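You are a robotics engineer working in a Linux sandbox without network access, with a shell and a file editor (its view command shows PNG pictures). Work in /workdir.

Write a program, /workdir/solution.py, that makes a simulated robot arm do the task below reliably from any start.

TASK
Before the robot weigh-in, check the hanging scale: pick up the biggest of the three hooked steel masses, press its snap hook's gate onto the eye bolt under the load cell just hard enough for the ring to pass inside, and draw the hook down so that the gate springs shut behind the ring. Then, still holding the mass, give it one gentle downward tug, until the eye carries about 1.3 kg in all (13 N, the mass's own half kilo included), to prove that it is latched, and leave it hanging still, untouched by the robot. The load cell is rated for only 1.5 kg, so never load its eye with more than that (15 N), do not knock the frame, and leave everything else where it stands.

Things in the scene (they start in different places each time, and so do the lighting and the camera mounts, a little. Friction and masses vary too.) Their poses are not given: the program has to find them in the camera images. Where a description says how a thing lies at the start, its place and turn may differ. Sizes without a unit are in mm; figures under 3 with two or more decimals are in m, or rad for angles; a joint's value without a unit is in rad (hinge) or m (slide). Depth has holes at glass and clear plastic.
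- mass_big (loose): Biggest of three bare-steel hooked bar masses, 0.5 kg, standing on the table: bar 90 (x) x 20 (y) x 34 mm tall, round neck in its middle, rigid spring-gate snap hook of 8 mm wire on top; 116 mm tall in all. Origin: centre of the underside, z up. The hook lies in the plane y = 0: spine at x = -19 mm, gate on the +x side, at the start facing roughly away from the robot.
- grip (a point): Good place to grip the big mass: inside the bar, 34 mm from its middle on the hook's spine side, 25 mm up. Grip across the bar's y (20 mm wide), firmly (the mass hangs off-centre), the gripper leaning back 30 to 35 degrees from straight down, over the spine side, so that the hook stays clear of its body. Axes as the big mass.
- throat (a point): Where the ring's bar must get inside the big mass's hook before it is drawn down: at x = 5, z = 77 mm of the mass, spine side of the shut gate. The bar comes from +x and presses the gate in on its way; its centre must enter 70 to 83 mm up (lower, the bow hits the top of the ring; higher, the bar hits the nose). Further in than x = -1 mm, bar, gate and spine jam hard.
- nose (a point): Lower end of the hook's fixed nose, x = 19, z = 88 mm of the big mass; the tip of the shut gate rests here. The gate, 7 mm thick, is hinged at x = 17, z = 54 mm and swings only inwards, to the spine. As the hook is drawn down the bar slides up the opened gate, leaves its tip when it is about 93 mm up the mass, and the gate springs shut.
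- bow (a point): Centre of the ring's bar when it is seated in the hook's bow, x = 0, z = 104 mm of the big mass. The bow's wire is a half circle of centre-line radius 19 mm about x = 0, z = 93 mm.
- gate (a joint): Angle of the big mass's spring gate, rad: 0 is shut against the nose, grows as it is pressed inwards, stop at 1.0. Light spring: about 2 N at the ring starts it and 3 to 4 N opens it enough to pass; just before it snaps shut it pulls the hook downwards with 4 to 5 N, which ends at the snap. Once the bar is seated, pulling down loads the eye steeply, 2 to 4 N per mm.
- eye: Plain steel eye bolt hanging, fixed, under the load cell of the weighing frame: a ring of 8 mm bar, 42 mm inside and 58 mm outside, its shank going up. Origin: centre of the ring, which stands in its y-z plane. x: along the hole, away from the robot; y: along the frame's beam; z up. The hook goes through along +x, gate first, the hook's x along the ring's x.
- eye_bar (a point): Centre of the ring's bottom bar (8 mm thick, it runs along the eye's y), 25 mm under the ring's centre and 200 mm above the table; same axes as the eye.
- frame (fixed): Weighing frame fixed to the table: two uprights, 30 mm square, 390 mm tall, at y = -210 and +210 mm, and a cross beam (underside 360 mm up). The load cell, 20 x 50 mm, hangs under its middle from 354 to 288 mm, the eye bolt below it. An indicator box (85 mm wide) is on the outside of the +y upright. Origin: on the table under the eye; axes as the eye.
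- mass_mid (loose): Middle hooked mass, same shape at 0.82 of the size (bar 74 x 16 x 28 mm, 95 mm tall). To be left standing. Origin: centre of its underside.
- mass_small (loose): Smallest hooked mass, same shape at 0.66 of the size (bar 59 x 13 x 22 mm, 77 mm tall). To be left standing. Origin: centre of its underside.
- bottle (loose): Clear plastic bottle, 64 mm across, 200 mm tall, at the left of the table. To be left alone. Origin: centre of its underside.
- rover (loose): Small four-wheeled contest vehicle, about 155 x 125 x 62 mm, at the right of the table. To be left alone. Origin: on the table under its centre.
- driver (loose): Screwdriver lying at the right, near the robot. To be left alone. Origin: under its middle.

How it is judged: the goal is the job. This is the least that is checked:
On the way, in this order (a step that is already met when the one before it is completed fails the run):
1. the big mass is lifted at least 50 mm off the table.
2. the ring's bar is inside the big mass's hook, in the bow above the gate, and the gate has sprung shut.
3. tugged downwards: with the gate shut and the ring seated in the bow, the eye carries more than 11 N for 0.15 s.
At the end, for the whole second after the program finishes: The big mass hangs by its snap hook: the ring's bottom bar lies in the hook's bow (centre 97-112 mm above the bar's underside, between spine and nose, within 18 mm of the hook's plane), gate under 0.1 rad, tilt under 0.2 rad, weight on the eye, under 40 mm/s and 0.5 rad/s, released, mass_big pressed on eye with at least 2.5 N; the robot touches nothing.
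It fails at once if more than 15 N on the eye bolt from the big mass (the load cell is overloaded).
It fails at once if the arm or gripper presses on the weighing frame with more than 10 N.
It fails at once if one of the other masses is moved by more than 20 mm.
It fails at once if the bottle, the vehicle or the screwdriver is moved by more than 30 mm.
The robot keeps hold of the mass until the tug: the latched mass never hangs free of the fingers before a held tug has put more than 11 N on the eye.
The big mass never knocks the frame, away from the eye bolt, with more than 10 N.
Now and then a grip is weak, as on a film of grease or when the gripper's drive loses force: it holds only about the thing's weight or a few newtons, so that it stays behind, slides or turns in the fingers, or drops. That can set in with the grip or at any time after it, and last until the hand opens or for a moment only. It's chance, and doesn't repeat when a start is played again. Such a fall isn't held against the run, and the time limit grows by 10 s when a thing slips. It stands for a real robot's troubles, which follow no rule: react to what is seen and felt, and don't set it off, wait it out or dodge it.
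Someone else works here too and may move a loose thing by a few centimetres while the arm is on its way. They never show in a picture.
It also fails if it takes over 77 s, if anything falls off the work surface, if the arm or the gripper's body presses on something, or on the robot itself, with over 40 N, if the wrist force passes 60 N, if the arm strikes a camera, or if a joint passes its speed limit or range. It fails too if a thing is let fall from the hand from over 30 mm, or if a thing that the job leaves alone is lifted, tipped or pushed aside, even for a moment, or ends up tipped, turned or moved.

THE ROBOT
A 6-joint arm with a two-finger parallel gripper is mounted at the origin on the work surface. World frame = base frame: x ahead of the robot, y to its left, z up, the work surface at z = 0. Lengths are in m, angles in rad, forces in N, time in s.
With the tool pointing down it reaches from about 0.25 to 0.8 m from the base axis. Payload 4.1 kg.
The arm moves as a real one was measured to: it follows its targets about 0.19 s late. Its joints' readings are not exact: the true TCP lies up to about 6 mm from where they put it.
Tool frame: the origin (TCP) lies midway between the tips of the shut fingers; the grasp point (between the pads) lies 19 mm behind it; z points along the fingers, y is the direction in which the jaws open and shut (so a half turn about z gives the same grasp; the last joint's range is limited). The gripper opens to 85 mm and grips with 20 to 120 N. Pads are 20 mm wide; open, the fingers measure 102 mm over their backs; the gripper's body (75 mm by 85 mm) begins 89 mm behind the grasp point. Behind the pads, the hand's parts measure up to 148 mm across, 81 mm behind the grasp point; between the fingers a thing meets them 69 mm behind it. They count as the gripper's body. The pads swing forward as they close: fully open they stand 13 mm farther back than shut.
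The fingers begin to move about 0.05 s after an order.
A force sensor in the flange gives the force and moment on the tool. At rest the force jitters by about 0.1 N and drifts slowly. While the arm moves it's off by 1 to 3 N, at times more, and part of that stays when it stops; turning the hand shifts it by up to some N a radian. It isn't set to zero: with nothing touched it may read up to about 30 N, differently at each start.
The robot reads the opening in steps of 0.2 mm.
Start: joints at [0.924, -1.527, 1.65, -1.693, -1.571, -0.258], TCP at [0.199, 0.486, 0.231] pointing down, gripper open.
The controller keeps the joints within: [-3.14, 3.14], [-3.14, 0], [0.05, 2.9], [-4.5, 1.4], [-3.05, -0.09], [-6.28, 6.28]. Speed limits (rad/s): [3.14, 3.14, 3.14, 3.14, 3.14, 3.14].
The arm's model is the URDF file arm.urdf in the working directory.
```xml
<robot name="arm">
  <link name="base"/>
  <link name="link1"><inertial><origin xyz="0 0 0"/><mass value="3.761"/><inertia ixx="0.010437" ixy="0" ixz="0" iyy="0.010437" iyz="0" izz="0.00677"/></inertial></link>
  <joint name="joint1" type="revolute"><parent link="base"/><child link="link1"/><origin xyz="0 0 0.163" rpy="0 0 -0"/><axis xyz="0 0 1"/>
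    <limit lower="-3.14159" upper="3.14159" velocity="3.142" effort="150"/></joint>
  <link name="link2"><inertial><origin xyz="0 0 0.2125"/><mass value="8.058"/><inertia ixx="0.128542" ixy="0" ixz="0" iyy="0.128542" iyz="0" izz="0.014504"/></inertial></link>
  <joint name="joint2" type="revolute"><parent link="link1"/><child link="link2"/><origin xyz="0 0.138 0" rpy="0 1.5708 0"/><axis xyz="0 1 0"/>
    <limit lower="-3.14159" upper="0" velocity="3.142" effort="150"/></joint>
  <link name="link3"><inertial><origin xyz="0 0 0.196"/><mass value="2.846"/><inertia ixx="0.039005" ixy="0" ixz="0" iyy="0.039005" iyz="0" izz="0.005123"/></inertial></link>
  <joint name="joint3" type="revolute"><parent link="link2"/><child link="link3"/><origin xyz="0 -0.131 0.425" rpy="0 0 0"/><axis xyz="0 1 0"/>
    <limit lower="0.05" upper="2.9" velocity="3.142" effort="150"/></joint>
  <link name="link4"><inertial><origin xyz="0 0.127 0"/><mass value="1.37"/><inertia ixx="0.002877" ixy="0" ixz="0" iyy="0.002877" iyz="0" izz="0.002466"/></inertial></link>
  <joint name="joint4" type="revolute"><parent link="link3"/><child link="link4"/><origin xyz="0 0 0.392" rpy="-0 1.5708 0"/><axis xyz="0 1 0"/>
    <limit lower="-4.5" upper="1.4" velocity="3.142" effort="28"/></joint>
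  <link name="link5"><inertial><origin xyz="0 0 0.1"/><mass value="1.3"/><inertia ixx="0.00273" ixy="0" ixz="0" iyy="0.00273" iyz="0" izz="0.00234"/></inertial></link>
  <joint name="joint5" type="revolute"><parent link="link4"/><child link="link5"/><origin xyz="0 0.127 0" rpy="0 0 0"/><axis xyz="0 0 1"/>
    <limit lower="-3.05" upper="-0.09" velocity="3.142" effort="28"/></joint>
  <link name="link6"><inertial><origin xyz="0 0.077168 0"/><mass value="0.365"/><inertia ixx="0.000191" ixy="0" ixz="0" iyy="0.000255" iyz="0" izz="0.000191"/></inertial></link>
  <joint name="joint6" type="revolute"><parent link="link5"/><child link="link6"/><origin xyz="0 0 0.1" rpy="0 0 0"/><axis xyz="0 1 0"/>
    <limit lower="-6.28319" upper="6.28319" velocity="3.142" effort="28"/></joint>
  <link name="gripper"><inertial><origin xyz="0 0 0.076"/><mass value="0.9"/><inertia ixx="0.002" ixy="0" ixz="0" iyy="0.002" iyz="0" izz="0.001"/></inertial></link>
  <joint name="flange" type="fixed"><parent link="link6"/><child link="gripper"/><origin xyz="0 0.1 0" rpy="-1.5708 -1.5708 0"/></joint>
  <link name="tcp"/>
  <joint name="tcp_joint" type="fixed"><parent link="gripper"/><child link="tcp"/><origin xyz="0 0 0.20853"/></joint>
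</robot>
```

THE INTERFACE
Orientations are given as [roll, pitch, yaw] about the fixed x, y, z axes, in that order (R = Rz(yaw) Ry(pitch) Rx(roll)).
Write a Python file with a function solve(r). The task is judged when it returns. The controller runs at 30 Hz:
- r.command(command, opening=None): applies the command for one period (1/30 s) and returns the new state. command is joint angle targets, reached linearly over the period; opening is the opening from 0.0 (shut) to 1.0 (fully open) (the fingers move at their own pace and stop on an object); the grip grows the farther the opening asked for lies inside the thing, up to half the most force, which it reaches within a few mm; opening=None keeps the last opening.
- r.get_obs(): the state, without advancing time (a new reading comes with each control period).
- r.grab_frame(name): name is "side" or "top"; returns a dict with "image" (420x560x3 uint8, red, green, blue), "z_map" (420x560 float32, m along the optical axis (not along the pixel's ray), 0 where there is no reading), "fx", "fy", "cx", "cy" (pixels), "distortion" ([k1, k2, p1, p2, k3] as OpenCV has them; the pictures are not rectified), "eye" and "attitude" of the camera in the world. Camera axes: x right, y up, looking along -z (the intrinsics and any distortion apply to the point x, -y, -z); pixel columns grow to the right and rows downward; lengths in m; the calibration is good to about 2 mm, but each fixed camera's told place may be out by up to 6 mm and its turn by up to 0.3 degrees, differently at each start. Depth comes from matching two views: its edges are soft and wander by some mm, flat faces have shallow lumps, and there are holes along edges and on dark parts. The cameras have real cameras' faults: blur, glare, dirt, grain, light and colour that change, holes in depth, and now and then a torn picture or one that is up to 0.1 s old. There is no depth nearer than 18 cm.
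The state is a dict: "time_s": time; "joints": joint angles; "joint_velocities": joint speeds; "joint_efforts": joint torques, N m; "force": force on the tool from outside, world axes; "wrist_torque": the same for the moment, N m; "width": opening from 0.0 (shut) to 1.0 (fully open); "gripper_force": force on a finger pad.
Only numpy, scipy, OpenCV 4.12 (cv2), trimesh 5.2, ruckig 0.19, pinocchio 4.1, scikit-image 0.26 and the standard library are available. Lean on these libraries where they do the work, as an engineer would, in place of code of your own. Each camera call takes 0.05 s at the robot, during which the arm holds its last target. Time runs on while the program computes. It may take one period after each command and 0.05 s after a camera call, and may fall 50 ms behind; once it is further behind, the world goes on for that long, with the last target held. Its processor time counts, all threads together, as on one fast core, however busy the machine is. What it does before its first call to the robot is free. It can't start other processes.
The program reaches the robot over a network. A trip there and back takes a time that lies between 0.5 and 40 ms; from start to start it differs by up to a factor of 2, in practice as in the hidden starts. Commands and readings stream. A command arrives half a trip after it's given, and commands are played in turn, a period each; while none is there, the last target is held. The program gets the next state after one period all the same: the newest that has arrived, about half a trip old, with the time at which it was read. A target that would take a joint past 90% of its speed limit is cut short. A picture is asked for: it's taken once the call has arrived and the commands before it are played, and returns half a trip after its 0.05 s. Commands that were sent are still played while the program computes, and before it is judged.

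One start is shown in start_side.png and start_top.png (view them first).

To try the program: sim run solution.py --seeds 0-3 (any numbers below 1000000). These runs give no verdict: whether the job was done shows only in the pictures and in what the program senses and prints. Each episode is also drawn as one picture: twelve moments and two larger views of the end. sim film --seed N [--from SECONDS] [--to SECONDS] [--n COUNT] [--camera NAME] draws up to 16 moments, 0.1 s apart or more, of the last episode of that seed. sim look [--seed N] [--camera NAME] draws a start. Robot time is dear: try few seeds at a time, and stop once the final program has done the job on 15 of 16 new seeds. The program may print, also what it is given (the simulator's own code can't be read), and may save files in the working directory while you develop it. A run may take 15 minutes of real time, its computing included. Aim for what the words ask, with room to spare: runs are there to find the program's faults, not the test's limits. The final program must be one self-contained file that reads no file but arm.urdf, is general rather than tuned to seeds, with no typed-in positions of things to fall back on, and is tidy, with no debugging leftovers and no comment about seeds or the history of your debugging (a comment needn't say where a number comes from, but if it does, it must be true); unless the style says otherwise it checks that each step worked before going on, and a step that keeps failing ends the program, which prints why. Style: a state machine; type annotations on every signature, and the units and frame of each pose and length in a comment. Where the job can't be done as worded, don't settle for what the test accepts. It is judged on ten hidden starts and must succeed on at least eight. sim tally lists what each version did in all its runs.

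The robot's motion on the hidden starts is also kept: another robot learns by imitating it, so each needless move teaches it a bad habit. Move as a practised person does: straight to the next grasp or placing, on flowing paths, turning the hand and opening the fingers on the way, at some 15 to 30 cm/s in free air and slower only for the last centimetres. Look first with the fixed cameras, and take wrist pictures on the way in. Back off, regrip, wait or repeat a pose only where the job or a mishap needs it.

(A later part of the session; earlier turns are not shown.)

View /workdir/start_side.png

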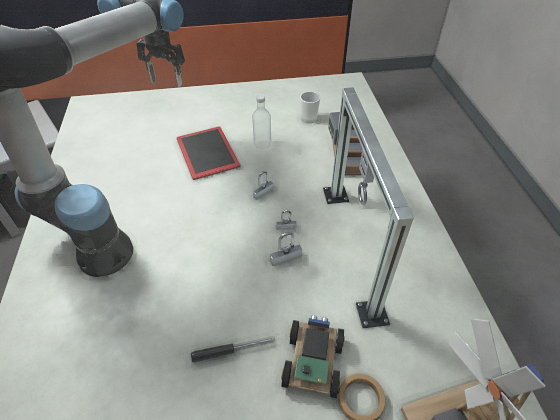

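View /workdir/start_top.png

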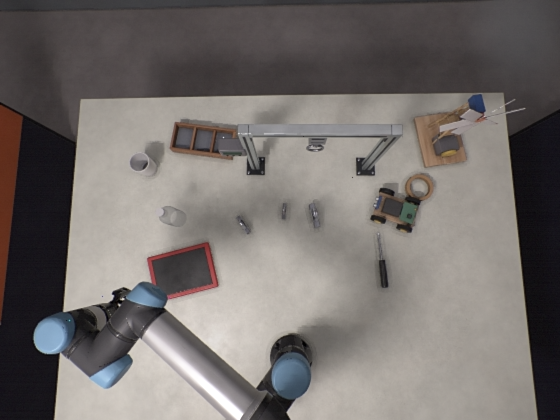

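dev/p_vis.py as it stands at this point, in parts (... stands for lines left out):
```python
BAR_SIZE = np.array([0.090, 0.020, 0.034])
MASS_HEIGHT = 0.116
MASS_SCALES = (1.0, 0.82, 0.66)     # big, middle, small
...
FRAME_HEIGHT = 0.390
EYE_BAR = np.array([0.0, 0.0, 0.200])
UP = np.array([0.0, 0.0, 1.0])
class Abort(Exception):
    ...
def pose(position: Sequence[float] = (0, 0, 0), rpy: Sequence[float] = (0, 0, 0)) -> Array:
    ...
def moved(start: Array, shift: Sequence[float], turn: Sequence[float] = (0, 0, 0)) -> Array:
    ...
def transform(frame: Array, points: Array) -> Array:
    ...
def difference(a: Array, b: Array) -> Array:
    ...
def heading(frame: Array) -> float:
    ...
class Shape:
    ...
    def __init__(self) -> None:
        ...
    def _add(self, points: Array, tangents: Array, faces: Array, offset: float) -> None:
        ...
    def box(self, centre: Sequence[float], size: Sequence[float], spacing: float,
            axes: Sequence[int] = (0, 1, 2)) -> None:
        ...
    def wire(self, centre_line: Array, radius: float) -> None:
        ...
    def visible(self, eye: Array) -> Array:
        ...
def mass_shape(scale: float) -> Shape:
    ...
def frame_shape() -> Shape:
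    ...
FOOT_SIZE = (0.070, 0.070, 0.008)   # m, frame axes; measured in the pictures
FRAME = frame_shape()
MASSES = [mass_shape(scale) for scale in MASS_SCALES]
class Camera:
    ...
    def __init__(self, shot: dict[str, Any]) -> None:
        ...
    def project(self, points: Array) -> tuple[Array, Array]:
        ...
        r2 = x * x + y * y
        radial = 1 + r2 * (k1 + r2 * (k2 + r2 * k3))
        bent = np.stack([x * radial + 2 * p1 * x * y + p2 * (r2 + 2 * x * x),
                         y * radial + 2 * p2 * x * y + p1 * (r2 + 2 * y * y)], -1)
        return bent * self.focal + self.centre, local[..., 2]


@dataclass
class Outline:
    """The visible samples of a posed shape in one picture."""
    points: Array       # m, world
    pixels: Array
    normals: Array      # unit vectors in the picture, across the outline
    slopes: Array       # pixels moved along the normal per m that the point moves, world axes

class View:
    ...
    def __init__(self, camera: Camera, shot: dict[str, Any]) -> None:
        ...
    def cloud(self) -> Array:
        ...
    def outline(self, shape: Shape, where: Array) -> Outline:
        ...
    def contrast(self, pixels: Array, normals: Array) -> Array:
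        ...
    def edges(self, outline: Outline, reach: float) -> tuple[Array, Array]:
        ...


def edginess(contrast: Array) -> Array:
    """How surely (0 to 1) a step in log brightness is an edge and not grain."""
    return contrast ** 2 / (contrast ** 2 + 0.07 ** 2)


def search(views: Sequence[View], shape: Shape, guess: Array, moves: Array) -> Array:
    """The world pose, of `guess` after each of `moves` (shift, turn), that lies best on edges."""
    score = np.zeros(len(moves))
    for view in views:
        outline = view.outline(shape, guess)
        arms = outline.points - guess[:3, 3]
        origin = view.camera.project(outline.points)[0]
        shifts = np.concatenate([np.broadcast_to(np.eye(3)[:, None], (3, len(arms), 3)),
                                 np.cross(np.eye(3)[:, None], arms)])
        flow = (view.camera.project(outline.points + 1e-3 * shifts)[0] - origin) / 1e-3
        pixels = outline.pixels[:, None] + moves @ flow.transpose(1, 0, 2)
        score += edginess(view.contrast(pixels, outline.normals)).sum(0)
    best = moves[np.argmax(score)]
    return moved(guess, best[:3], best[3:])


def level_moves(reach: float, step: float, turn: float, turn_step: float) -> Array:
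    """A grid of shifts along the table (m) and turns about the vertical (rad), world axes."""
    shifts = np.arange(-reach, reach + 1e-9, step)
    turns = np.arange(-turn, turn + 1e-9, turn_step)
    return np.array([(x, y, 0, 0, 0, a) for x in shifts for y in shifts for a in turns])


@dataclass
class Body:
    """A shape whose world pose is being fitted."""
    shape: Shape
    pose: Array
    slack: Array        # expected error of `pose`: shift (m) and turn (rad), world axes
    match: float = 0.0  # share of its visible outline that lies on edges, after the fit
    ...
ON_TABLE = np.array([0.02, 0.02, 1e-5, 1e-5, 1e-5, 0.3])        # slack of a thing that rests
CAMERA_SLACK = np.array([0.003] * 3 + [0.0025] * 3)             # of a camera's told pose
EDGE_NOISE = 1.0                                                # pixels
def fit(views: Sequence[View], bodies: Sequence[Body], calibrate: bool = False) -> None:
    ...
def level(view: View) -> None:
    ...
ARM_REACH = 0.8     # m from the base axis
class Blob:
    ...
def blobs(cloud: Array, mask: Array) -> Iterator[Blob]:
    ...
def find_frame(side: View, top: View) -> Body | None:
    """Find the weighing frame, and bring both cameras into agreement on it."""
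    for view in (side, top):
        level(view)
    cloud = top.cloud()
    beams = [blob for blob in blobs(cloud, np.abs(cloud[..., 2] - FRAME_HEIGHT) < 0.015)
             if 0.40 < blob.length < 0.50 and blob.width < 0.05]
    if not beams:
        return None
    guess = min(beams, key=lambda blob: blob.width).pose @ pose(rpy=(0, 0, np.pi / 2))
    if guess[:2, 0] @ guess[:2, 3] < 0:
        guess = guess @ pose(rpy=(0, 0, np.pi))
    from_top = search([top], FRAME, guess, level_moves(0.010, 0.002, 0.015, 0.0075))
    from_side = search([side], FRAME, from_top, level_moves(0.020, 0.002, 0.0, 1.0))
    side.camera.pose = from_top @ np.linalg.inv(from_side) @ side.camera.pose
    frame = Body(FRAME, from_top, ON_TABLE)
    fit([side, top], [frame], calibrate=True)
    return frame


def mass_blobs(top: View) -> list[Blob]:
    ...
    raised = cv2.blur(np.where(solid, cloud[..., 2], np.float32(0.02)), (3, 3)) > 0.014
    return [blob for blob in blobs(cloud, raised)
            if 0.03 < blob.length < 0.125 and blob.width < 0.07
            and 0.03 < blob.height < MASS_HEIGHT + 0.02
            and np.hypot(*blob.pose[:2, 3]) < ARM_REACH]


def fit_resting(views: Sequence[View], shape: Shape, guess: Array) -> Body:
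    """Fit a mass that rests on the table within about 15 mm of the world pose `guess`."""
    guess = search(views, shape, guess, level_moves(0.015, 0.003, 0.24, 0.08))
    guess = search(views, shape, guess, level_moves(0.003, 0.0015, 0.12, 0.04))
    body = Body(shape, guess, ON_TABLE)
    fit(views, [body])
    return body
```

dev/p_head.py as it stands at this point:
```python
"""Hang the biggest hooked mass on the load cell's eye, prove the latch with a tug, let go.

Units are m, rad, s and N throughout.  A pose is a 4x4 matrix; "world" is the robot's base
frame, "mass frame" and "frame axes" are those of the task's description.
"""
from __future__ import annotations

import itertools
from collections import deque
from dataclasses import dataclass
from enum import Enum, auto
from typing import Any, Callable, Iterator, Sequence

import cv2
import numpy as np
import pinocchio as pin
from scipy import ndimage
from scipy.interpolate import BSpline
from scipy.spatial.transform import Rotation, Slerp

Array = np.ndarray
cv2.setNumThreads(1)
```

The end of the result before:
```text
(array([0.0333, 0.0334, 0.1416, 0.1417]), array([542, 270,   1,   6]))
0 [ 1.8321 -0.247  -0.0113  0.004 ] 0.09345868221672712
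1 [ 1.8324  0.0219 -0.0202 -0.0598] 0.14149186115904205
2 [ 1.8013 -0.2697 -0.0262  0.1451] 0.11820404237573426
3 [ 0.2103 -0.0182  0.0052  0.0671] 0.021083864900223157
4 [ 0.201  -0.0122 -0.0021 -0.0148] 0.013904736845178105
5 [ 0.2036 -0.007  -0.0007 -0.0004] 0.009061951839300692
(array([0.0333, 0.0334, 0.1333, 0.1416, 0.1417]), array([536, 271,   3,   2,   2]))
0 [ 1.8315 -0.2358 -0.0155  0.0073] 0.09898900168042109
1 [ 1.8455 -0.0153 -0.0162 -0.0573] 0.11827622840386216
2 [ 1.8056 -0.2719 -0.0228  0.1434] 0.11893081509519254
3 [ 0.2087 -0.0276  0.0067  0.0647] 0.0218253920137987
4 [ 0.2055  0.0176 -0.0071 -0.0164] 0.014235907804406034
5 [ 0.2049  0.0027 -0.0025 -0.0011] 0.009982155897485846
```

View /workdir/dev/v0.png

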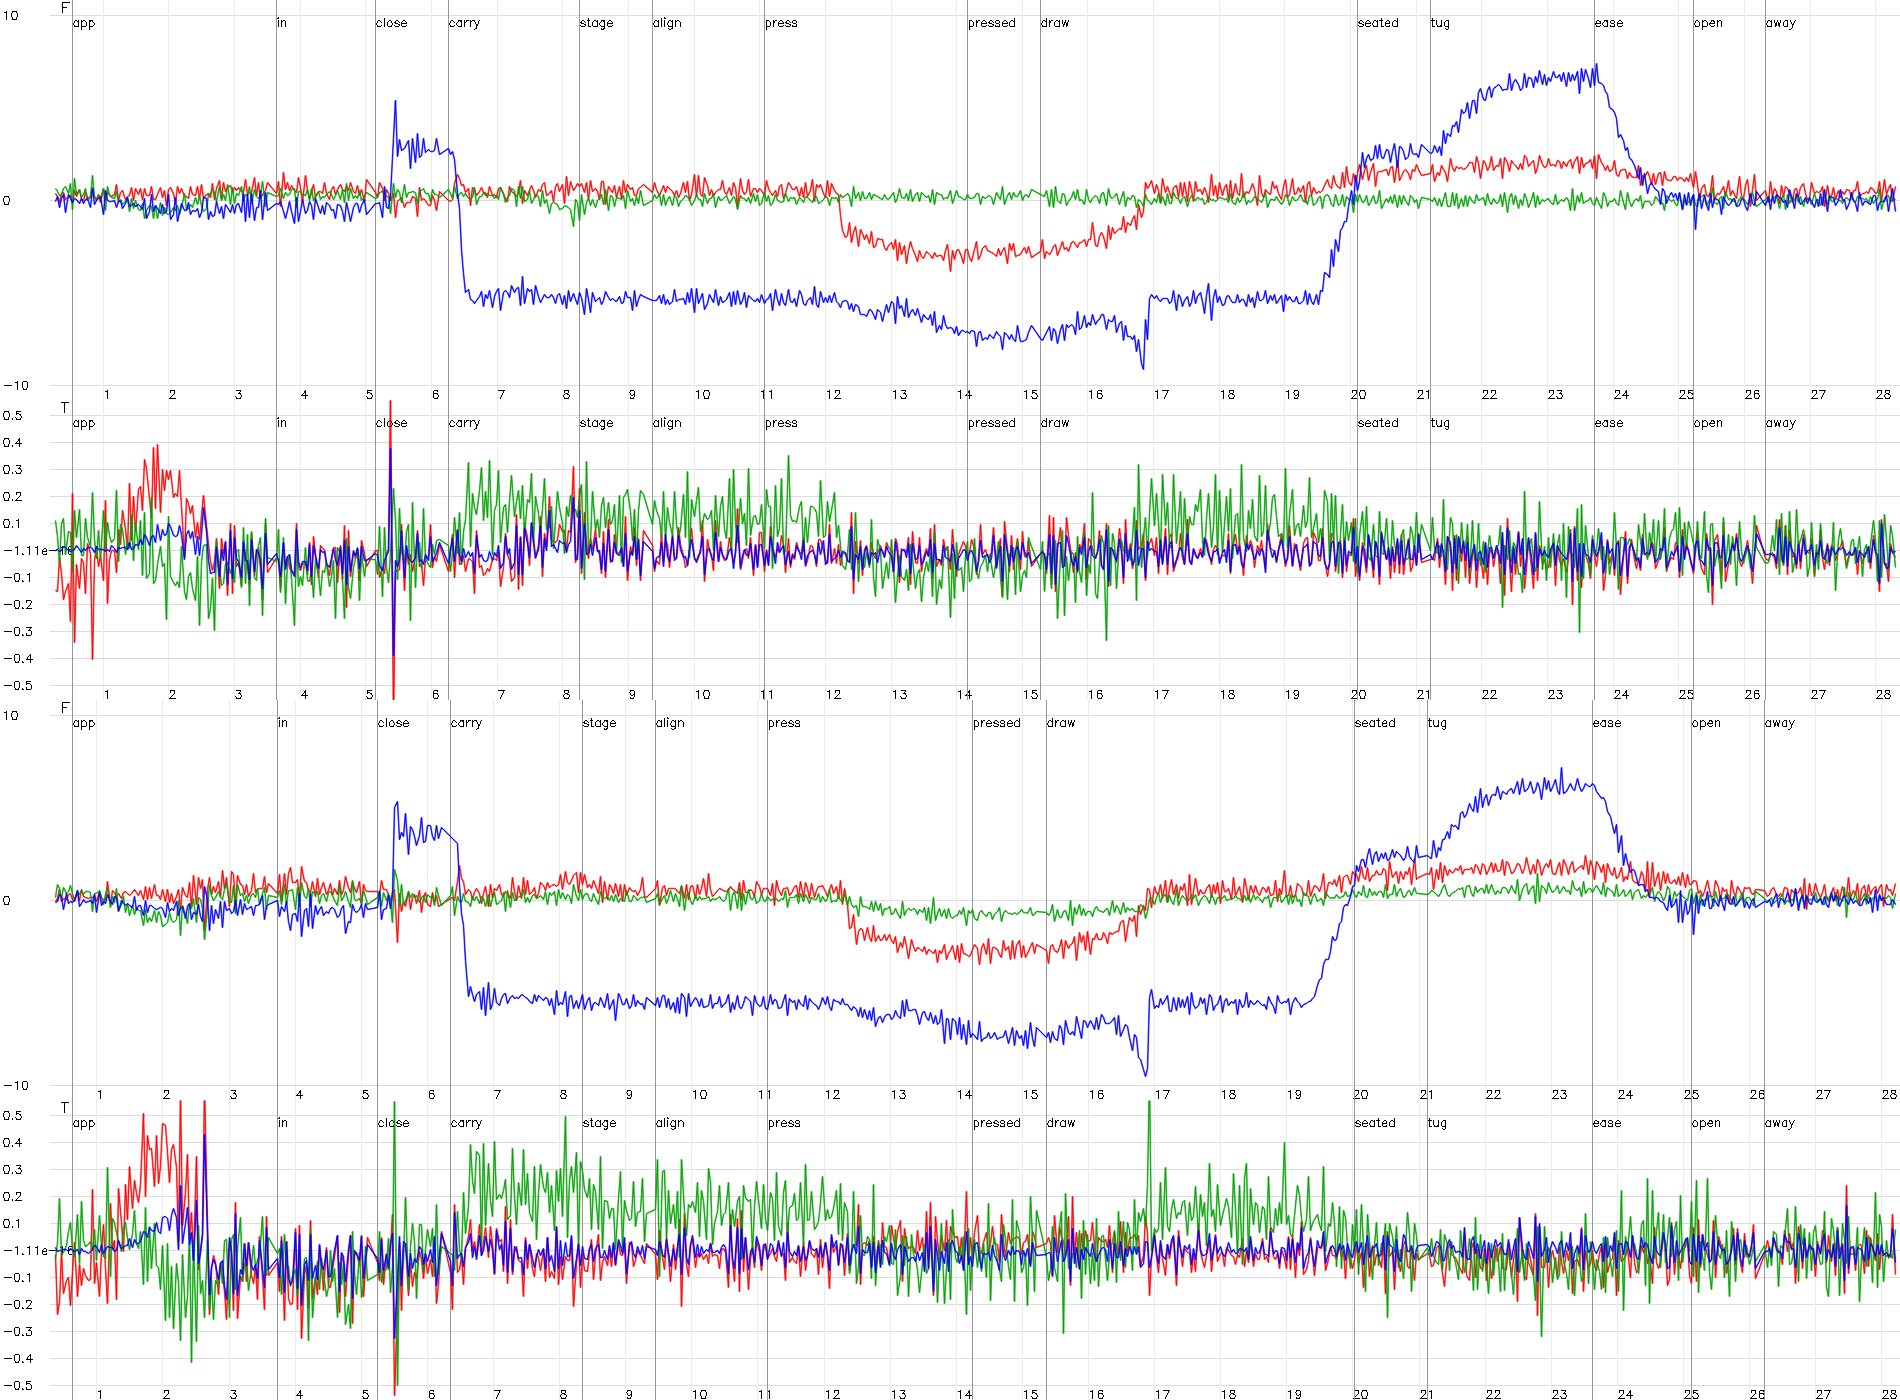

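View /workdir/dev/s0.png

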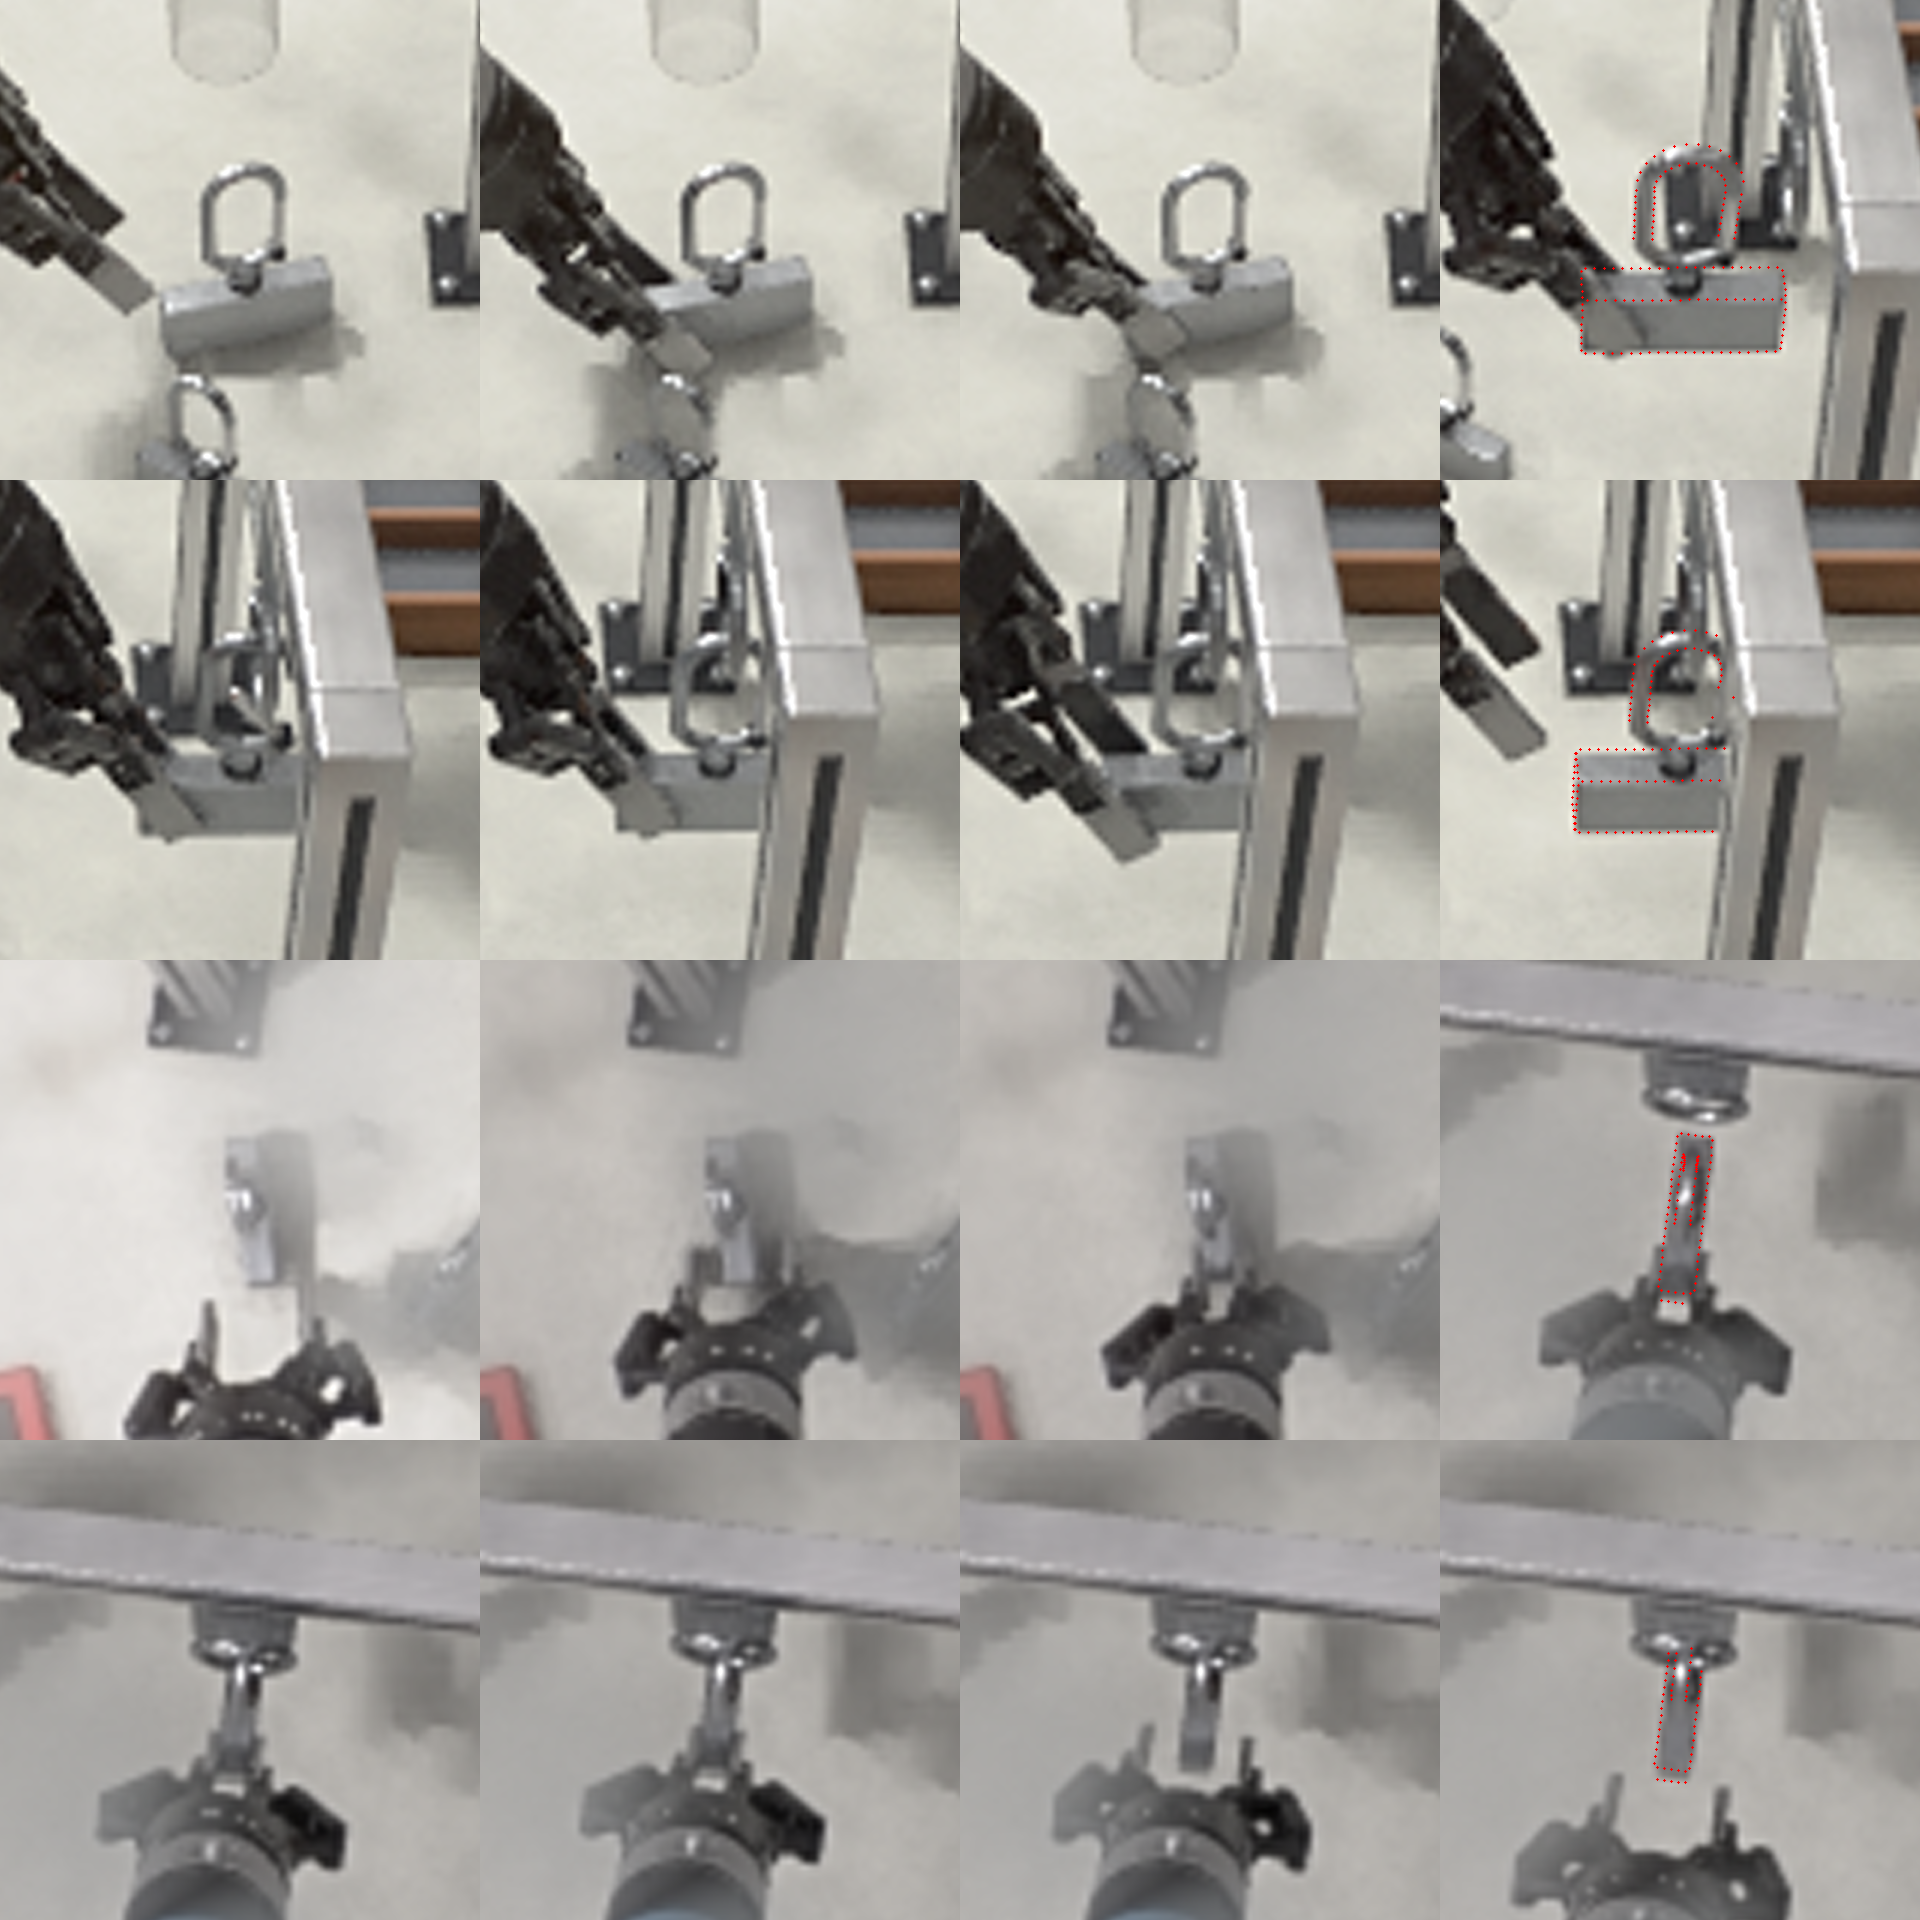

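```bash
cd /workdir; sed -i 's/^from scipy.spatial.transform.*$//; s/^from scipy import ndimage/import ruckig\nfrom scipy import ndimage/' dev/p_head.py
python3 - <<'E'
s=open('/workdir/dev/p_vis.py').read()
a=s.index('def search('); b=s.index('@dataclass\nclass Body')
s=s[:a]+'''def search(views: Sequence[View], shape: Shape, guesses: Sequence[Array], moves: Array) -> Array:
    """Of the world poses `guesses`, each after each of the small `moves`, the best on edges."""
    scores = np.zeros((len(guesses), len(moves)))
    for (guess, score), view in itertools.product(zip(guesses, scores), views):
        outline = view.outline(shape, guess)
        arms = outline.points - guess[:3, 3]
        origin = view.camera.project(outline.points)[0]
        shifts = np.concatenate([np.broadcast_to(np.eye(3)[:, None], (3, len(arms), 3)),
                                 np.cross(np.eye(3)[:, None], arms)])
        flow = (view.camera.project(outline.points + 1e-3 * shifts)[0] - origin) / 1e-3
        pixels = outline.pixels[:, None] + moves @ flow.transpose(1, 0, 2)
        score += (edginess(view.contrast(pixels, outline.normals)) - 0.25).sum(0)
    guess, move = np.unravel_index(np.argmax(scores), scores.shape)
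    return moved(guesses[guess], moves[move, :3], moves[move, 3:])


def grid(reach: Sequence[float], step: float, turn: float = 0.0, axes: Array = np.eye(3)) -> Array:
    """Moves in world axes: shifts (m) up to `reach` along `axes`, turned by 0, +-`turn` in yaw."""
    spans = [step * np.arange(-round(r / step), round(r / step) + 1) for r in reach]
    moves = np.array(list(itertools.product(*spans, [0], [0], {-turn, 0.0, turn})))
    moves[:, :3] = moves[:, :3] @ axes.T
    return moves


'''+s[b:]
s=s.replace("search([top], FRAME, guess, level_moves(0.010, 0.002, 0.015, 0.0075))","search([top], FRAME, [guess], grid((0.010, 0.010, 0), 0.002, 0.01))")
s=s.replace("search([side], FRAME, from_top, level_moves(0.020, 0.002, 0.0, 1.0))","search([side], FRAME, [from_top], grid((0.020, 0.020, 0), 0.002))")
a=s.index('def fit_resting')
s=s[:a]+'''def fit_resting(views: Sequence[View], shape: Shape, guesses: Sequence[Array],
                reach: float = 0.015) -> Body:
    """Fit a mass that rests on the table within `reach` (m) of one of the world poses."""
    guesses = [moved(guess, (0, 0, 0), turn * UP) for guess in guesses for turn in (-0.24, 0, 0.24)]
    guess = search(views, shape, guesses, grid((reach, reach, 0), 0.003, 0.08))
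    guess = search(views, shape, [guess], grid((0.003, 0.003, 0), 0.0015, 0.05))
    body = Body(shape, guess, ON_TABLE)
    fit(views, [body])
    return body
'''
open('/workdir/dev/p_vis.py','w').write(s)
E
cat > dev/p_arm.py <<'E'


# ------------------------------------------------------------------------------------- arm

PERIOD = 1 / 30
JAW_SPAN = 0.085                # m, fully open
JOINT_RANGE = np.array([(-3.14, 3.14), (-3.14, 0), (0.05, 2.9), (-4.5, 1.4), (-3.05, -0.09),
                        (-6.28, 6.28)])
ROTOR_INERTIA = np.array([1.83] * 3 + [0.205] * 3)  # kg m^2, fitted to torques in free moves
FREE_SPEED = 0.27               # m/s


class Arm:
    """Cartesian moves and a sense of force for the robot."""

    def __init__(self, robot: Any) -> None:
        self.robot = robot
        self.model = pin.buildModelFromUrdf("arm.urdf")
        self.data = self.model.createData()
        self.tool = self.model.getFrameId("tcp")
        self.state = robot.get_obs()
        self.joints = np.array(self.state["joints"])    # rad, as last commanded
        self.target = self.forward(self.joints)         # world pose of the TCP, as last commanded
        self.forces = deque([np.zeros(3)], maxlen=12)   # N, world axes, one for each period

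    def forward(self, joints: Array) -> Array:
        """World pose of the TCP at the joint angles (rad)."""
        pin.framesForwardKinematics(self.model, self.data, joints)
        return self.data.oMf[self.tool].homogeneous.copy()

    def jacobian(self, joints: Array) -> Array:
        """The TCP's Jacobian in world axes."""
        return pin.computeFrameJacobian(self.model, self.data, joints, self.tool,
                                        pin.LOCAL_WORLD_ALIGNED)

    def inverse(self, target: Array, joints: Array) -> Array | None:
        """Joint angles (rad) near `joints` for a world pose of the TCP; None if out of range."""
        for _ in range(30):
            error = difference(target, self.forward(joints))
            if np.abs(error).max() < 1e-6:
                inside = (joints > JOINT_RANGE[:, 0] + 0.02) & (joints < JOINT_RANGE[:, 1] - 0.02)
                return joints if inside.all() else None
            step = np.linalg.solve(self.jacobian(joints), error)
            joints = joints + step / max(1.0, np.abs(step).max() / 0.4)
        return None

    @property
    def tcp(self) -> Array:
        """World pose of the TCP, as measured."""
        return self.forward(self.state["joints"])

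    @property
    def gap(self) -> float:
        """Distance between the pads, m."""
        return self.state["width"] * JAW_SPAN

    def force(self, periods: int = 3) -> Array:
        """Mean force on the hand from outside (N, world axes) over the last periods."""
        return np.mean(list(self.forces)[-periods:], axis=0)

    def step(self, target: Array, gap: float | None = None) -> None:
        """Command a world pose of the TCP, and a distance between the pads (m), for one period."""
        joints = self.inverse(target, self.joints)
        if joints is None or np.abs(joints - self.joints).max() > 2.8 * PERIOD:
            raise Abort("the arm cannot follow the path within its joints' limits")
        self.joints, self.target, before = joints, target, self.state
        self.state = self.robot.command(joints, None if gap is None else gap / JAW_SPAN)
        if self.state["time_s"] > before["time_s"]:
            self.forces.append(self._outside_force(before, self.state))

    def _outside_force(self, before: dict[str, Any], after: dict[str, Any]) -> Array:
        """Force (N, world axes) that explains the joint torques between two readings.

        Unlike the wrist sensor's reading, it has no offset that changes as the arm moves.
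        """
        joints, speeds, torques = ((before[key] + after[key]) / 2
                                   for key in ("joints", "joint_velocities", "joint_efforts"))
        rates = ((after["joint_velocities"] - before["joint_velocities"])
                 / (after["time_s"] - before["time_s"]))
        own = pin.rnea(self.model, self.data, joints, speeds, rates) + ROTOR_INERTIA * rates
        return np.linalg.solve(self.jacobian(joints).T, own - torques)[:3]

    def hold(self, seconds: float, gap: float | None = None) -> None:
        """Keep the target, with the pads sent to `gap` (m) if given."""
        for _ in range(round(seconds / PERIOD)):
            self.step(self.target, gap)

    def settle(self) -> None:
        """Wait until the arm has caught up with its target."""
        for _ in range(30):
            self.step(self.target)
            speed = self.jacobian(self.joints)[:3] @ self.state["joint_velocities"]
            if np.linalg.norm(speed) < 0.005:
                return

    def halt(self) -> None:
        """Stop short: take the target back to where the arm, which lags it, is now."""
        here = self.tcp
        for share in (1 / 3, 1 / 2, 1):
            back = share * difference(here, self.target)
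            self.step(moved(self.target, back[:3], back[3:]))
        self.settle()

    def creep(self, goal: Array, speed: float) -> bool:
        """Go straight for a world pose at `speed` (m/s) for one period; True once there."""
        error = difference(goal, self.target)
        distance = max(np.linalg.norm(error[:3]), 0.08 * np.linalg.norm(error[3:]), 1e-9)
        share = min(1.0, speed * PERIOD / distance)
        self.step(moved(self.target, share * error[:3], share * error[3:]))
        return share == 1.0

    def follow(self, path: Sequence[Array], speed: float = FREE_SPEED,
               gap: float | None = None) -> Iterator[float]:
        """Run from rest to rest along close-set world poses; yields the way left (m) each period.

        The pads move evenly to `gap` (m) over the first half of the way.
        """
        steps = np.array([difference(b, a) for a, b in itertools.pairwise(path)])
        lengths = np.maximum(np.linalg.norm(steps[:, :3], axis=1),
                             0.2 * np.linalg.norm(steps[:, 3:], axis=1)) + 1e-9
        marks = np.r_[0, np.cumsum(lengths)]
        limits, timing = ruckig.InputParameter(1), ruckig.Trajectory(1)
        limits.current_position, limits.target_position = [0.0], [marks[-1]]
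        limits.max_velocity, limits.max_jerk = [speed], [3.0]
        limits.max_acceleration, limits.min_acceleration = [0.6], [-0.35]
        ruckig.Ruckig(1).calculate(limits, timing)
        first_gap = min(self.gap, JAW_SPAN)
        for time in np.arange(PERIOD, timing.duration + PERIOD, PERIOD):
            done = timing.at_time(min(time, timing.duration))[0][0]
            index = min(np.searchsorted(marks, done, "right") - 1, len(steps) - 1)
            part = steps[index] * (done - marks[index]) / lengths[index]
            self.step(moved(path[index], part[:3], part[3:]), None if gap is None
                      else np.interp(done, (0, marks[-1] / 2), (first_gap, gap)))
            yield marks[-1] - done


def curve(start: Array, via: Sequence[Array], goal: Array,
          turning: tuple[float, float] = (0.0, 1.0)) -> list[Array]:
    """World poses along a Bezier curve drawn towards the world points `via` (m).

    The hand turns within the part of the way given by `turning`.
    """
    controls = np.array([start[:3, 3], *via, goal[:3, 3]])
    points = BPoly(controls[:, None], [0, 1])(np.linspace(0, 1, 80))
    way = np.r_[0, np.cumsum(np.linalg.norm(np.diff(points, axis=0), axis=1) + 1e-9)]
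    shares = (1 - np.cos(np.interp(way / way[-1], turning, (0, np.pi)))) / 2
    turn = difference(goal, start)[3:]
    return [moved(start, point - start[:3, 3], share * turn) for point, share in zip(points, shares)]
E
sed -i 's/import BSpline/import BPoly/' dev/p_head.py
cat > dev/p_job.py <<'E'


# ------------------------------------------------------------------------------------- job

# Places of the ring's bar, m in the big mass's frame.
BAR_WAITING = np.array([0.042, 0.0, 0.0765])    # clear of the gate
BAR_AT_GATE = np.array([0.025, 0.0, 0.0765])    # where the gate is first felt
BAR_IN_THROAT = np.array([0.0045, 0.0, 0.0765])
BAR_PAST_GATE = np.array([0.0045, 0.0, 0.098])
BAR_UNDER_BOW = np.array([0.0, 0.0, 0.102])
BAR_SEATED = np.array([0.0, 0.0, 0.104])

PAD_CENTRE = 0.019              # m behind the TCP
# Pose of the TCP in the big mass's frame when it is gripped for hanging.
HANGING_GRIP = (pose((-0.034, 0, 0.026), (0, -np.radians(32), 0)) @ pose(rpy=(np.pi, 0, 0))
                @ pose((0, 0, PAD_CENTRE)))
OPEN_GAP = 0.052                # m between the pads on the way to and from the bar
FIRM_GRIP = 40.0                # N on a pad
LEAST_WEIGHT = 3.5              # N; with less in the hand the mass is not being carried
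TUG_LOAD = 13.0                 # N on the eye
LATCH_SPEED = 0.014             # m/s
BUMP = 10.0                     # N; a force that ends a free move
GOOD_MATCH = 0.42               # least share of an outline that must lie on edges


class State(Enum):
    SURVEY = auto()
    REACH = auto()
    GRIP = auto()
    CARRY = auto()
    AIM = auto()
    PRESS = auto()
    DRAW = auto()
    TUG = auto()
    RELEASE = auto()
    ASSESS = auto()
    DONE = auto()


class Job:
    """The state machine: each state is a method that returns the next state."""

    def __init__(self, robot: Any) -> None:
        self.robot = robot
        self.arm = Arm(robot)
        self.cameras: dict[str, Camera] = {}
        self.frame = np.eye(4)      # world pose of the weighing frame
        self.mass = np.eye(4)       # world pose of the big mass when it last stood or hung free
        self.hold = HANGING_GRIP    # pose of the TCP in the mass's frame
        self.sag = np.zeros(3)      # m, world: how far the loaded TCP's target lies from it
        self.carried = np.zeros(3)  # N, world: force on the hand with the mass clear of the eye

    def run(self) -> None:
        state = State.SURVEY
        while state is not State.DONE:
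            self.state = state
            state = getattr(self, state.name.lower())()

    def report(self, message: str) -> None:
        print(f"{self.arm.state['time_s']:5.1f} s  {message}")

    def mishap(self, message: str) -> State:
        self.report(message)
        self.arm.halt()
        return State.ASSESS

    def look(self, names: Sequence[str] = ("side", "top")) -> list[View]:
        shots = {name: self.robot.grab_frame(name) for name in names}
        for name in shots.keys() - self.cameras.keys():
            self.cameras[name] = Camera(shots[name])
        return [View(self.cameras[name], shot) for name, shot in shots.items()]

    def held_mass(self) -> Array:
        return self.arm.tcp @ np.linalg.inv(self.hold)

    def bar(self) -> Array:
        return transform(np.linalg.inv(self.held_mass()) @ self.frame, EYE_BAR)

    def hand_for(self, bar: Array) -> Array:
        return moved(self.frame @ pose(EYE_BAR - bar) @ self.hold, self.sag)

    def eye_force(self, periods: int = 3) -> Array:
        return (self.arm.force(periods) - self.carried) @ self.frame[:3, :3]

    def gripping(self) -> bool:
        return self.arm.gap > 0.6 * BAR_SIZE[1] and self.arm.state["gripper_force"] > FIRM_GRIP

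    def survey(self) -> State:
        views = self.look()
        frame = find_frame(*views)
        masses = [fit_resting(views, MASSES[0], [b.pose]) for b in mass_blobs(views[1]) if b.height > 0.055]
        big = max(masses, key=lambda body: body.match)
        fit(views, [frame, big], calibrate=True)
        self.report(f"frame {frame.pose[:2,3].round(3)} {heading(frame.pose):.2f} {frame.match:.2f} big {big.pose[:2,3].round(3)} {heading(big.pose):.2f} {[round(float(m.match),2) for m in masses]}")
        self.frame, self.mass = frame.pose, big.pose
        return State.REACH

    def reach(self) -> State:
        arm = self.arm
        self.hold = HANGING_GRIP
        goal = self.mass @ self.hold
        back = min(0.2, 0.6*np.linalg.norm(goal[:3,3]-arm.target[:3,3]))
        via = [goal[:3, 3] - d * back * goal[:3, 2] for d in (1.2, 0.6)]
        looked = back<0.1
        for left in arm.follow(curve(arm.target, via, goal, (0, 0.85)), gap=OPEN_GAP):
            if np.linalg.norm(arm.force()) > BUMP:
                return self.mishap("bump")
            if left < 0.07 and not looked:
                looked = True
                body = Body(MASSES[0], self.mass, ON_TABLE)
                fit(self.look(["side"]), [body])
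                self.report(f"glance {body.match:.2f} {body.samples} {(difference(body.pose,self.mass)*1e3).round(1)}")
                if body.match < GOOD_MATCH:
                    arm.halt()
                    body = fit_resting(self.look(), MASSES[0], [self.mass], 0.06)
                    self.report(f"moved {body.match:.2f} {body.samples} {(difference(body.pose,self.mass)*1e3).round(1)}")
                    self.mass = body.pose
                    return State.REACH
        return State.GRIP

    def grip(self) -> State:
        arm = self.arm
        arm.hold(0.1)
        body = Body(MASSES[0], self.mass, ON_TABLE)
        fit(self.look(["side"]), [body])
        self.report(f"last look {body.match:.2f} {body.samples} {(difference(body.pose,self.mass)*1e3).round(1)}")
        arm.hold(0.4, 0.0)
        self.report(f"gap {arm.gap:.4f} {arm.state['gripper_force']:.0f} {arm.force().round(1)}")
        if not self.gripping():
            return self.mishap("no grip")
        return State.CARRY

    def carry(self) -> State:
        arm = self.arm
        start, goal = arm.target, self.hand_for(BAR_WAITING)
        above = np.r_[start[:2, 3], goal[2, 3] + 0.015]
        via = [above, above, goal[:3, 3] - 0.04 * self.frame[:3, 0]]
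        for _ in arm.follow(curve(start, via, goal, (0.3, 0.95))):
            lifted = arm.tcp[2, 3] - start[2, 3] > 0.008
            if not self.gripping() or (lifted and -arm.force()[2] < LEAST_WEIGHT):
                return self.mishap("the mass slipped on the way")
        return State.AIM

    def aim(self) -> State:
        arm = self.arm
        arm.settle()
        views = self.look()
        expected = self.held_mass()
        guess = search(views, MASSES[0], [expected], grid((0.012, 0.012, 0), 0.002))
        body = Body(MASSES[0], guess, np.array([0.01, 0.01, 0.003, 0.01, 0.05, 0.02]))
        fit(views, [body])
        self.report(f"aim {body.match:.2f} {body.samples} {(difference(body.pose,expected)*1e3).round(1)}")
        if body.match < GOOD_MATCH:
            return self.mishap("not in hand")
        arm.hold(0.1)
        self.hold = np.linalg.inv(body.pose) @ arm.tcp
        self.sag = arm.target[:3, 3] - arm.tcp[:3, 3]
        self.carried = arm.force(6)
        return State.PRESS

    def press(self) -> State:
        arm = self.arm
        while not arm.creep(self.hand_for(BAR_AT_GATE + (0.007, 0, 0)), 0.025):
            pass
        touched = False
        while not arm.creep(self.hand_for(BAR_IN_THROAT), LATCH_SPEED):
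            force = self.eye_force()
            if np.linalg.norm(force) > 7 or not self.gripping() or force[2] > 2.5:
                return self.mishap(f"press {force} {self.bar()}")
            if not touched and force[0] < -1.2:
                touched = True
                self.report(f"gate at {(self.bar()*1e3).round(1)} carried {self.carried.round(2)}")
        return State.DRAW

    def draw(self) -> State:
        arm = self.arm
        while not (self.bar()[2] > 0.088 and np.linalg.norm(self.eye_force()) < 1.2):
            arm.creep(self.hand_for(BAR_PAST_GATE), LATCH_SPEED)
            force = self.eye_force()
            if np.linalg.norm(force) > 7 or not self.gripping() or force[2] > 2.5:
                return self.mishap(f"draw {force} {self.bar()}")
        self.report(f"snap at {(self.bar()*1e3).round(1)}")
        while not arm.creep(self.hand_for(BAR_UNDER_BOW), LATCH_SPEED) and self.eye_force()[2] < 1.5:
            pass
        return State.TUG

    def load_eye(self, load: float) -> None:
        error = self.eye_force() - load * UP
        speed = np.clip(error * 0.0006, -0.005, 0.005)
        self.arm.step(moved(self.arm.target, self.frame[:3, :3] @ speed * PERIOD))

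    def tug(self) -> State:
        held = 0.0
        while held < 0.3:
            self.load_eye(TUG_LOAD)
            held += PERIOD * (self.eye_force()[2] > TUG_LOAD - 0.6)
            if self.bar()[2] > 0.110 or not self.gripping():
                return self.mishap(f"tug {self.eye_force()} {self.bar()}")
        self.report(f"tug {self.eye_force(6).round(2)} at {(self.bar()*1e3).round(1)}")
        return State.RELEASE

    def release(self) -> State:
        arm = self.arm
        for _ in range(60):
            self.load_eye(-self.carried[2])
            if abs(arm.force()[2]) < 0.5:
                break
        self.mass = self.held_mass()
        arm.hold(0.2, OPEN_GAP)
        for _ in arm.follow(curve(arm.target, [], arm.target @ pose((0, 0, -0.07)))):
            pass
        for _ in range(6):
            body = Body(MASSES[0], self.mass, np.array([0.005, 0.005, 0.002, 0.05, 0.05, 0.1]))
            fit(self.look(["side"]), [body])
            self.report(f"hang {body.match:.2f} {body.samples} {(difference(body.pose,self.frame@pose(EYE_BAR-BAR_SEATED))*1e3).round(1)}")
            arm.hold(0.067)
        return State.DONE

    def assess(self) -> State:
        self.look(); self.arm.hold(1.0); self.look()
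        self.report(f"gap {self.arm.gap:.4f} {self.arm.state['gripper_force']:.0f} {self.arm.force().round(1)}")
        return State.DONE


def solve(r: Any) -> None:
    try:
        Job(r).run()
    except Abort as reason:
        print(f"stopped: {reason}")
E
cat > dev/p_log.py <<'E'

import pickle as _p, time as _t
class _Rec:
    def __init__(s,r): s.r=r; s.log=[]; s.shots=[]; s.job=None
    def get_obs(s): return s.r.get_obs()
    def command(s,q,op=None):
        op=s.tamper(op)
        o=s.r.command(q,op); j=s.job
        s.log.append(dict(o,cmd=q.copy(),tag=j.state.name,op=op,est=j.arm.force(1),hold=j.hold)); return o
    def tamper(s,op): return op
    def grab_frame(s,n):
        f=s.r.grab_frame(n); c=s.job.cameras.get(n)
        s.shots.append(dict(f,name=n,tag=s.job.state.name,o=s.job.arm.state,cam=c.pose if c else None,mass=s.job.mass,hold=s.job.hold)); return f
def solve(r):
    rec=_Rec(r); job=rec.job=Job(rec); name='run_%d'%int(_t.time()*1000); print(name)
    try: job.run()
    except Abort as e: print('stopped',e)
    finally: _p.dump(dict(log=rec.log,shots=rec.shots,frame=job.frame,cams={k:c.pose for k,c in job.cameras.items()}),open('/workdir/data/%s.pkl'%name,'wb'))
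E
cat dev/p_head.py dev/p_vis.py dev/p_arm.py dev/p_job.py dev/p_log.py > dev/try.py; sim run dev/try.py --seeds 2-5
```

```text
seed 2: ran (17.12 s, 0.28 s of it while the program computed)
  peaks (forces smoothed over 0.04 s; joint_speed as a share of its limit): {'wrist_N': 8.79, 'joint_speed': 0.32}; upsets: ['mass_big was moved 19 mm at 1.9 s']
  printed:
    run_1799214628685
      0.0 s  frame [ 0.641 -0.035] -0.18 0.62 big [0.493 0.202] -0.34 [0.64, 0.4]
      2.2 s  glance 0.25 167 [ 3.5 -4.1 -0.   0.   0.  31.9]
      2.9 s  moved 0.62 273 [16.6 -8.8 -0.   0.  -0.  17.8]
      4.5 s  last look 0.66 167 [-0.4 -0.4 -0.   0.   0.   7.6]
      4.9 s  gap 0.0170 61 [-1.4 -1.   4.4]
      7.2 s  aim 0.64 277 [ 0.   2.5 -3.2  7.4 44.  -3.7]
      8.6 s  gate at [24.7  0.  76.8] carried [ 0.53  0.01 -4.82]
     11.1 s  snap at [ 4.3  0.  92.2]
     13.1 s  tug [ 0.22 -0.1  13.32] at [ -1.2   0.  103.7]
     15.0 s  hang 0.66 108 [  1.1  -0.4   0.8   4.6 -11.3   7.2]
     15.2 s  hang 0.69 105 [  0.8  -0.3   0.8   8.  -11.9  -7.3]
     15.3 s  hang 0.69 106 [-1.3 -0.1  0.8 12.2 12.9 -3.9]
     15.4 s  hang 0.70 105 [ 0.3 -0.4  0.8  8.  -6.4 -7.8]
     15.6 s  hang 0.68 105 [ 0.7 -0.3  0.9  6.7 -8.4  8.5]
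     15.7 s  hang 0.70 103 [ 0.7 -0.2  0.9  7.9 -5.9 16.1]
seed 3: ran (4.51 s, 0.22 s of it while the program computed)
  peaks (forces smoothed over 0.04 s; joint_speed as a share of its limit): {'wrist_N': 1.53, 'joint_speed': 0.58}; upsets: ['mass_big was moved 25 mm at 2.5 s']
  printed:
    run_1799214628688
      0.0 s  frame [ 0.67  -0.024] 0.03 0.60 big [ 0.44  -0.128] -0.24 [0.35, 0.62]
      3.2 s  glance 0.22 154 [ -0.3  -0.2  -0.   -0.    0.  -12.5]
    stopped the arm cannot follow the path within its joints' limits
seed 4: ran (16.2 s, 0.17 s of it while the program computed)
  peaks (forces smoothed over 0.04 s; joint_speed as a share of its limit): {'wrist_N': 8.48, 'joint_speed': 0.38}
  printed:
    run_1799214628684
      0.0 s  frame [0.676 0.001] -0.21 0.59 big [0.495 0.047] -0.23 [0.64, 0.37]
      2.6 s  glance 0.60 154 [ 0.   0.1 -0.   0.  -0.   8.5]
      3.5 s  last look 0.57 154 [-0.  -0.8 -0.  -0.   0.  24.1]
      3.9 s  gap 0.0167 61 [-1.7 -0.1  4.8]
      5.8 s  aim 0.61 294 [ 1.7 -1.6 -2.7 -4.   1.7  2.9]
      7.1 s  gate at [25.1 -0.  76.8] carried [ 0.64  0.06 -5.17]
      9.8 s  snap at [ 4.3 -0.  93.8]
     12.1 s  tug [ 0.2  -0.12 13.09] at [-1.100e+00  1.000e-01  1.056e+02]
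     14.2 s  hang 0.52 111 [ 0.  -0.3 -1.  10.2 -0.1  9.4]
     14.3 s  hang 0.54 111 [-0.9 -1.  -1.1  3.5 11.  41.4]
     14.4 s  hang 0.57 81 [-1.2 -1.1 -1.2 19.8  7.4 -0.3]
     14.5 s  hang 0.56 103 [-0.5 -0.5 -1.1 19.   1.4 23.3]
     14.7 s  hang 0.56 91 [-0.7 -0.4 -1.1 22.7  0.6  2.8]
     14.8 s  hang 0.55 101 [-0.7 -0.7 -1.1 -2.1  7.2 17. ]
seed 5: ran (9.73 s, 0.17 s of it while the program computed)
  peaks (forces smoothed over 0.04 s; joint_speed as a share of its limit): {'wrist_N': 7.54, 'joint_speed': 0.39}
  printed:
    run_1799214628681
      0.0 s  frame [0.648 0.02 ] -0.13 0.58 big [0.42 0.15] -0.32 [0.36, 0.57]
      2.2 s  glance 0.52 167 [ 0.1 -1.1 -0.   0.  -0.   6.5]
      3.1 s  last look 0.55 167 [-0.2 -0.4 -0.   0.   0.  -4.4]
      3.5 s  gap 0.0167 61 [-1.7 -1.   5. ]
      5.8 s  aim 0.63 267 [ 0.4 -0.6 -1.4  7.  17.9  3.3]
      6.8 s  gate at [29.2  0.  76.8] carried [ 0.58 -0.   -5.4 ]
      7.1 s  press [-3.68218267  0.34855778  2.61806766] [ 2.44365161e-02 -6.44863441e-05  7.63499430e-02]
      8.3 s  gap 0.0165 62 [-1.   0.4 -0.3]
seed 2 drawn, picture: /workdir/pics/film_10_2.png
seed 3 drawn, picture: /workdir/pics/film_10_3.png
seed 4 drawn, picture: /workdir/pics/film_10_4.png
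seed 5 drawn, picture: /workdir/pics/film_10_5.png
4 run
```

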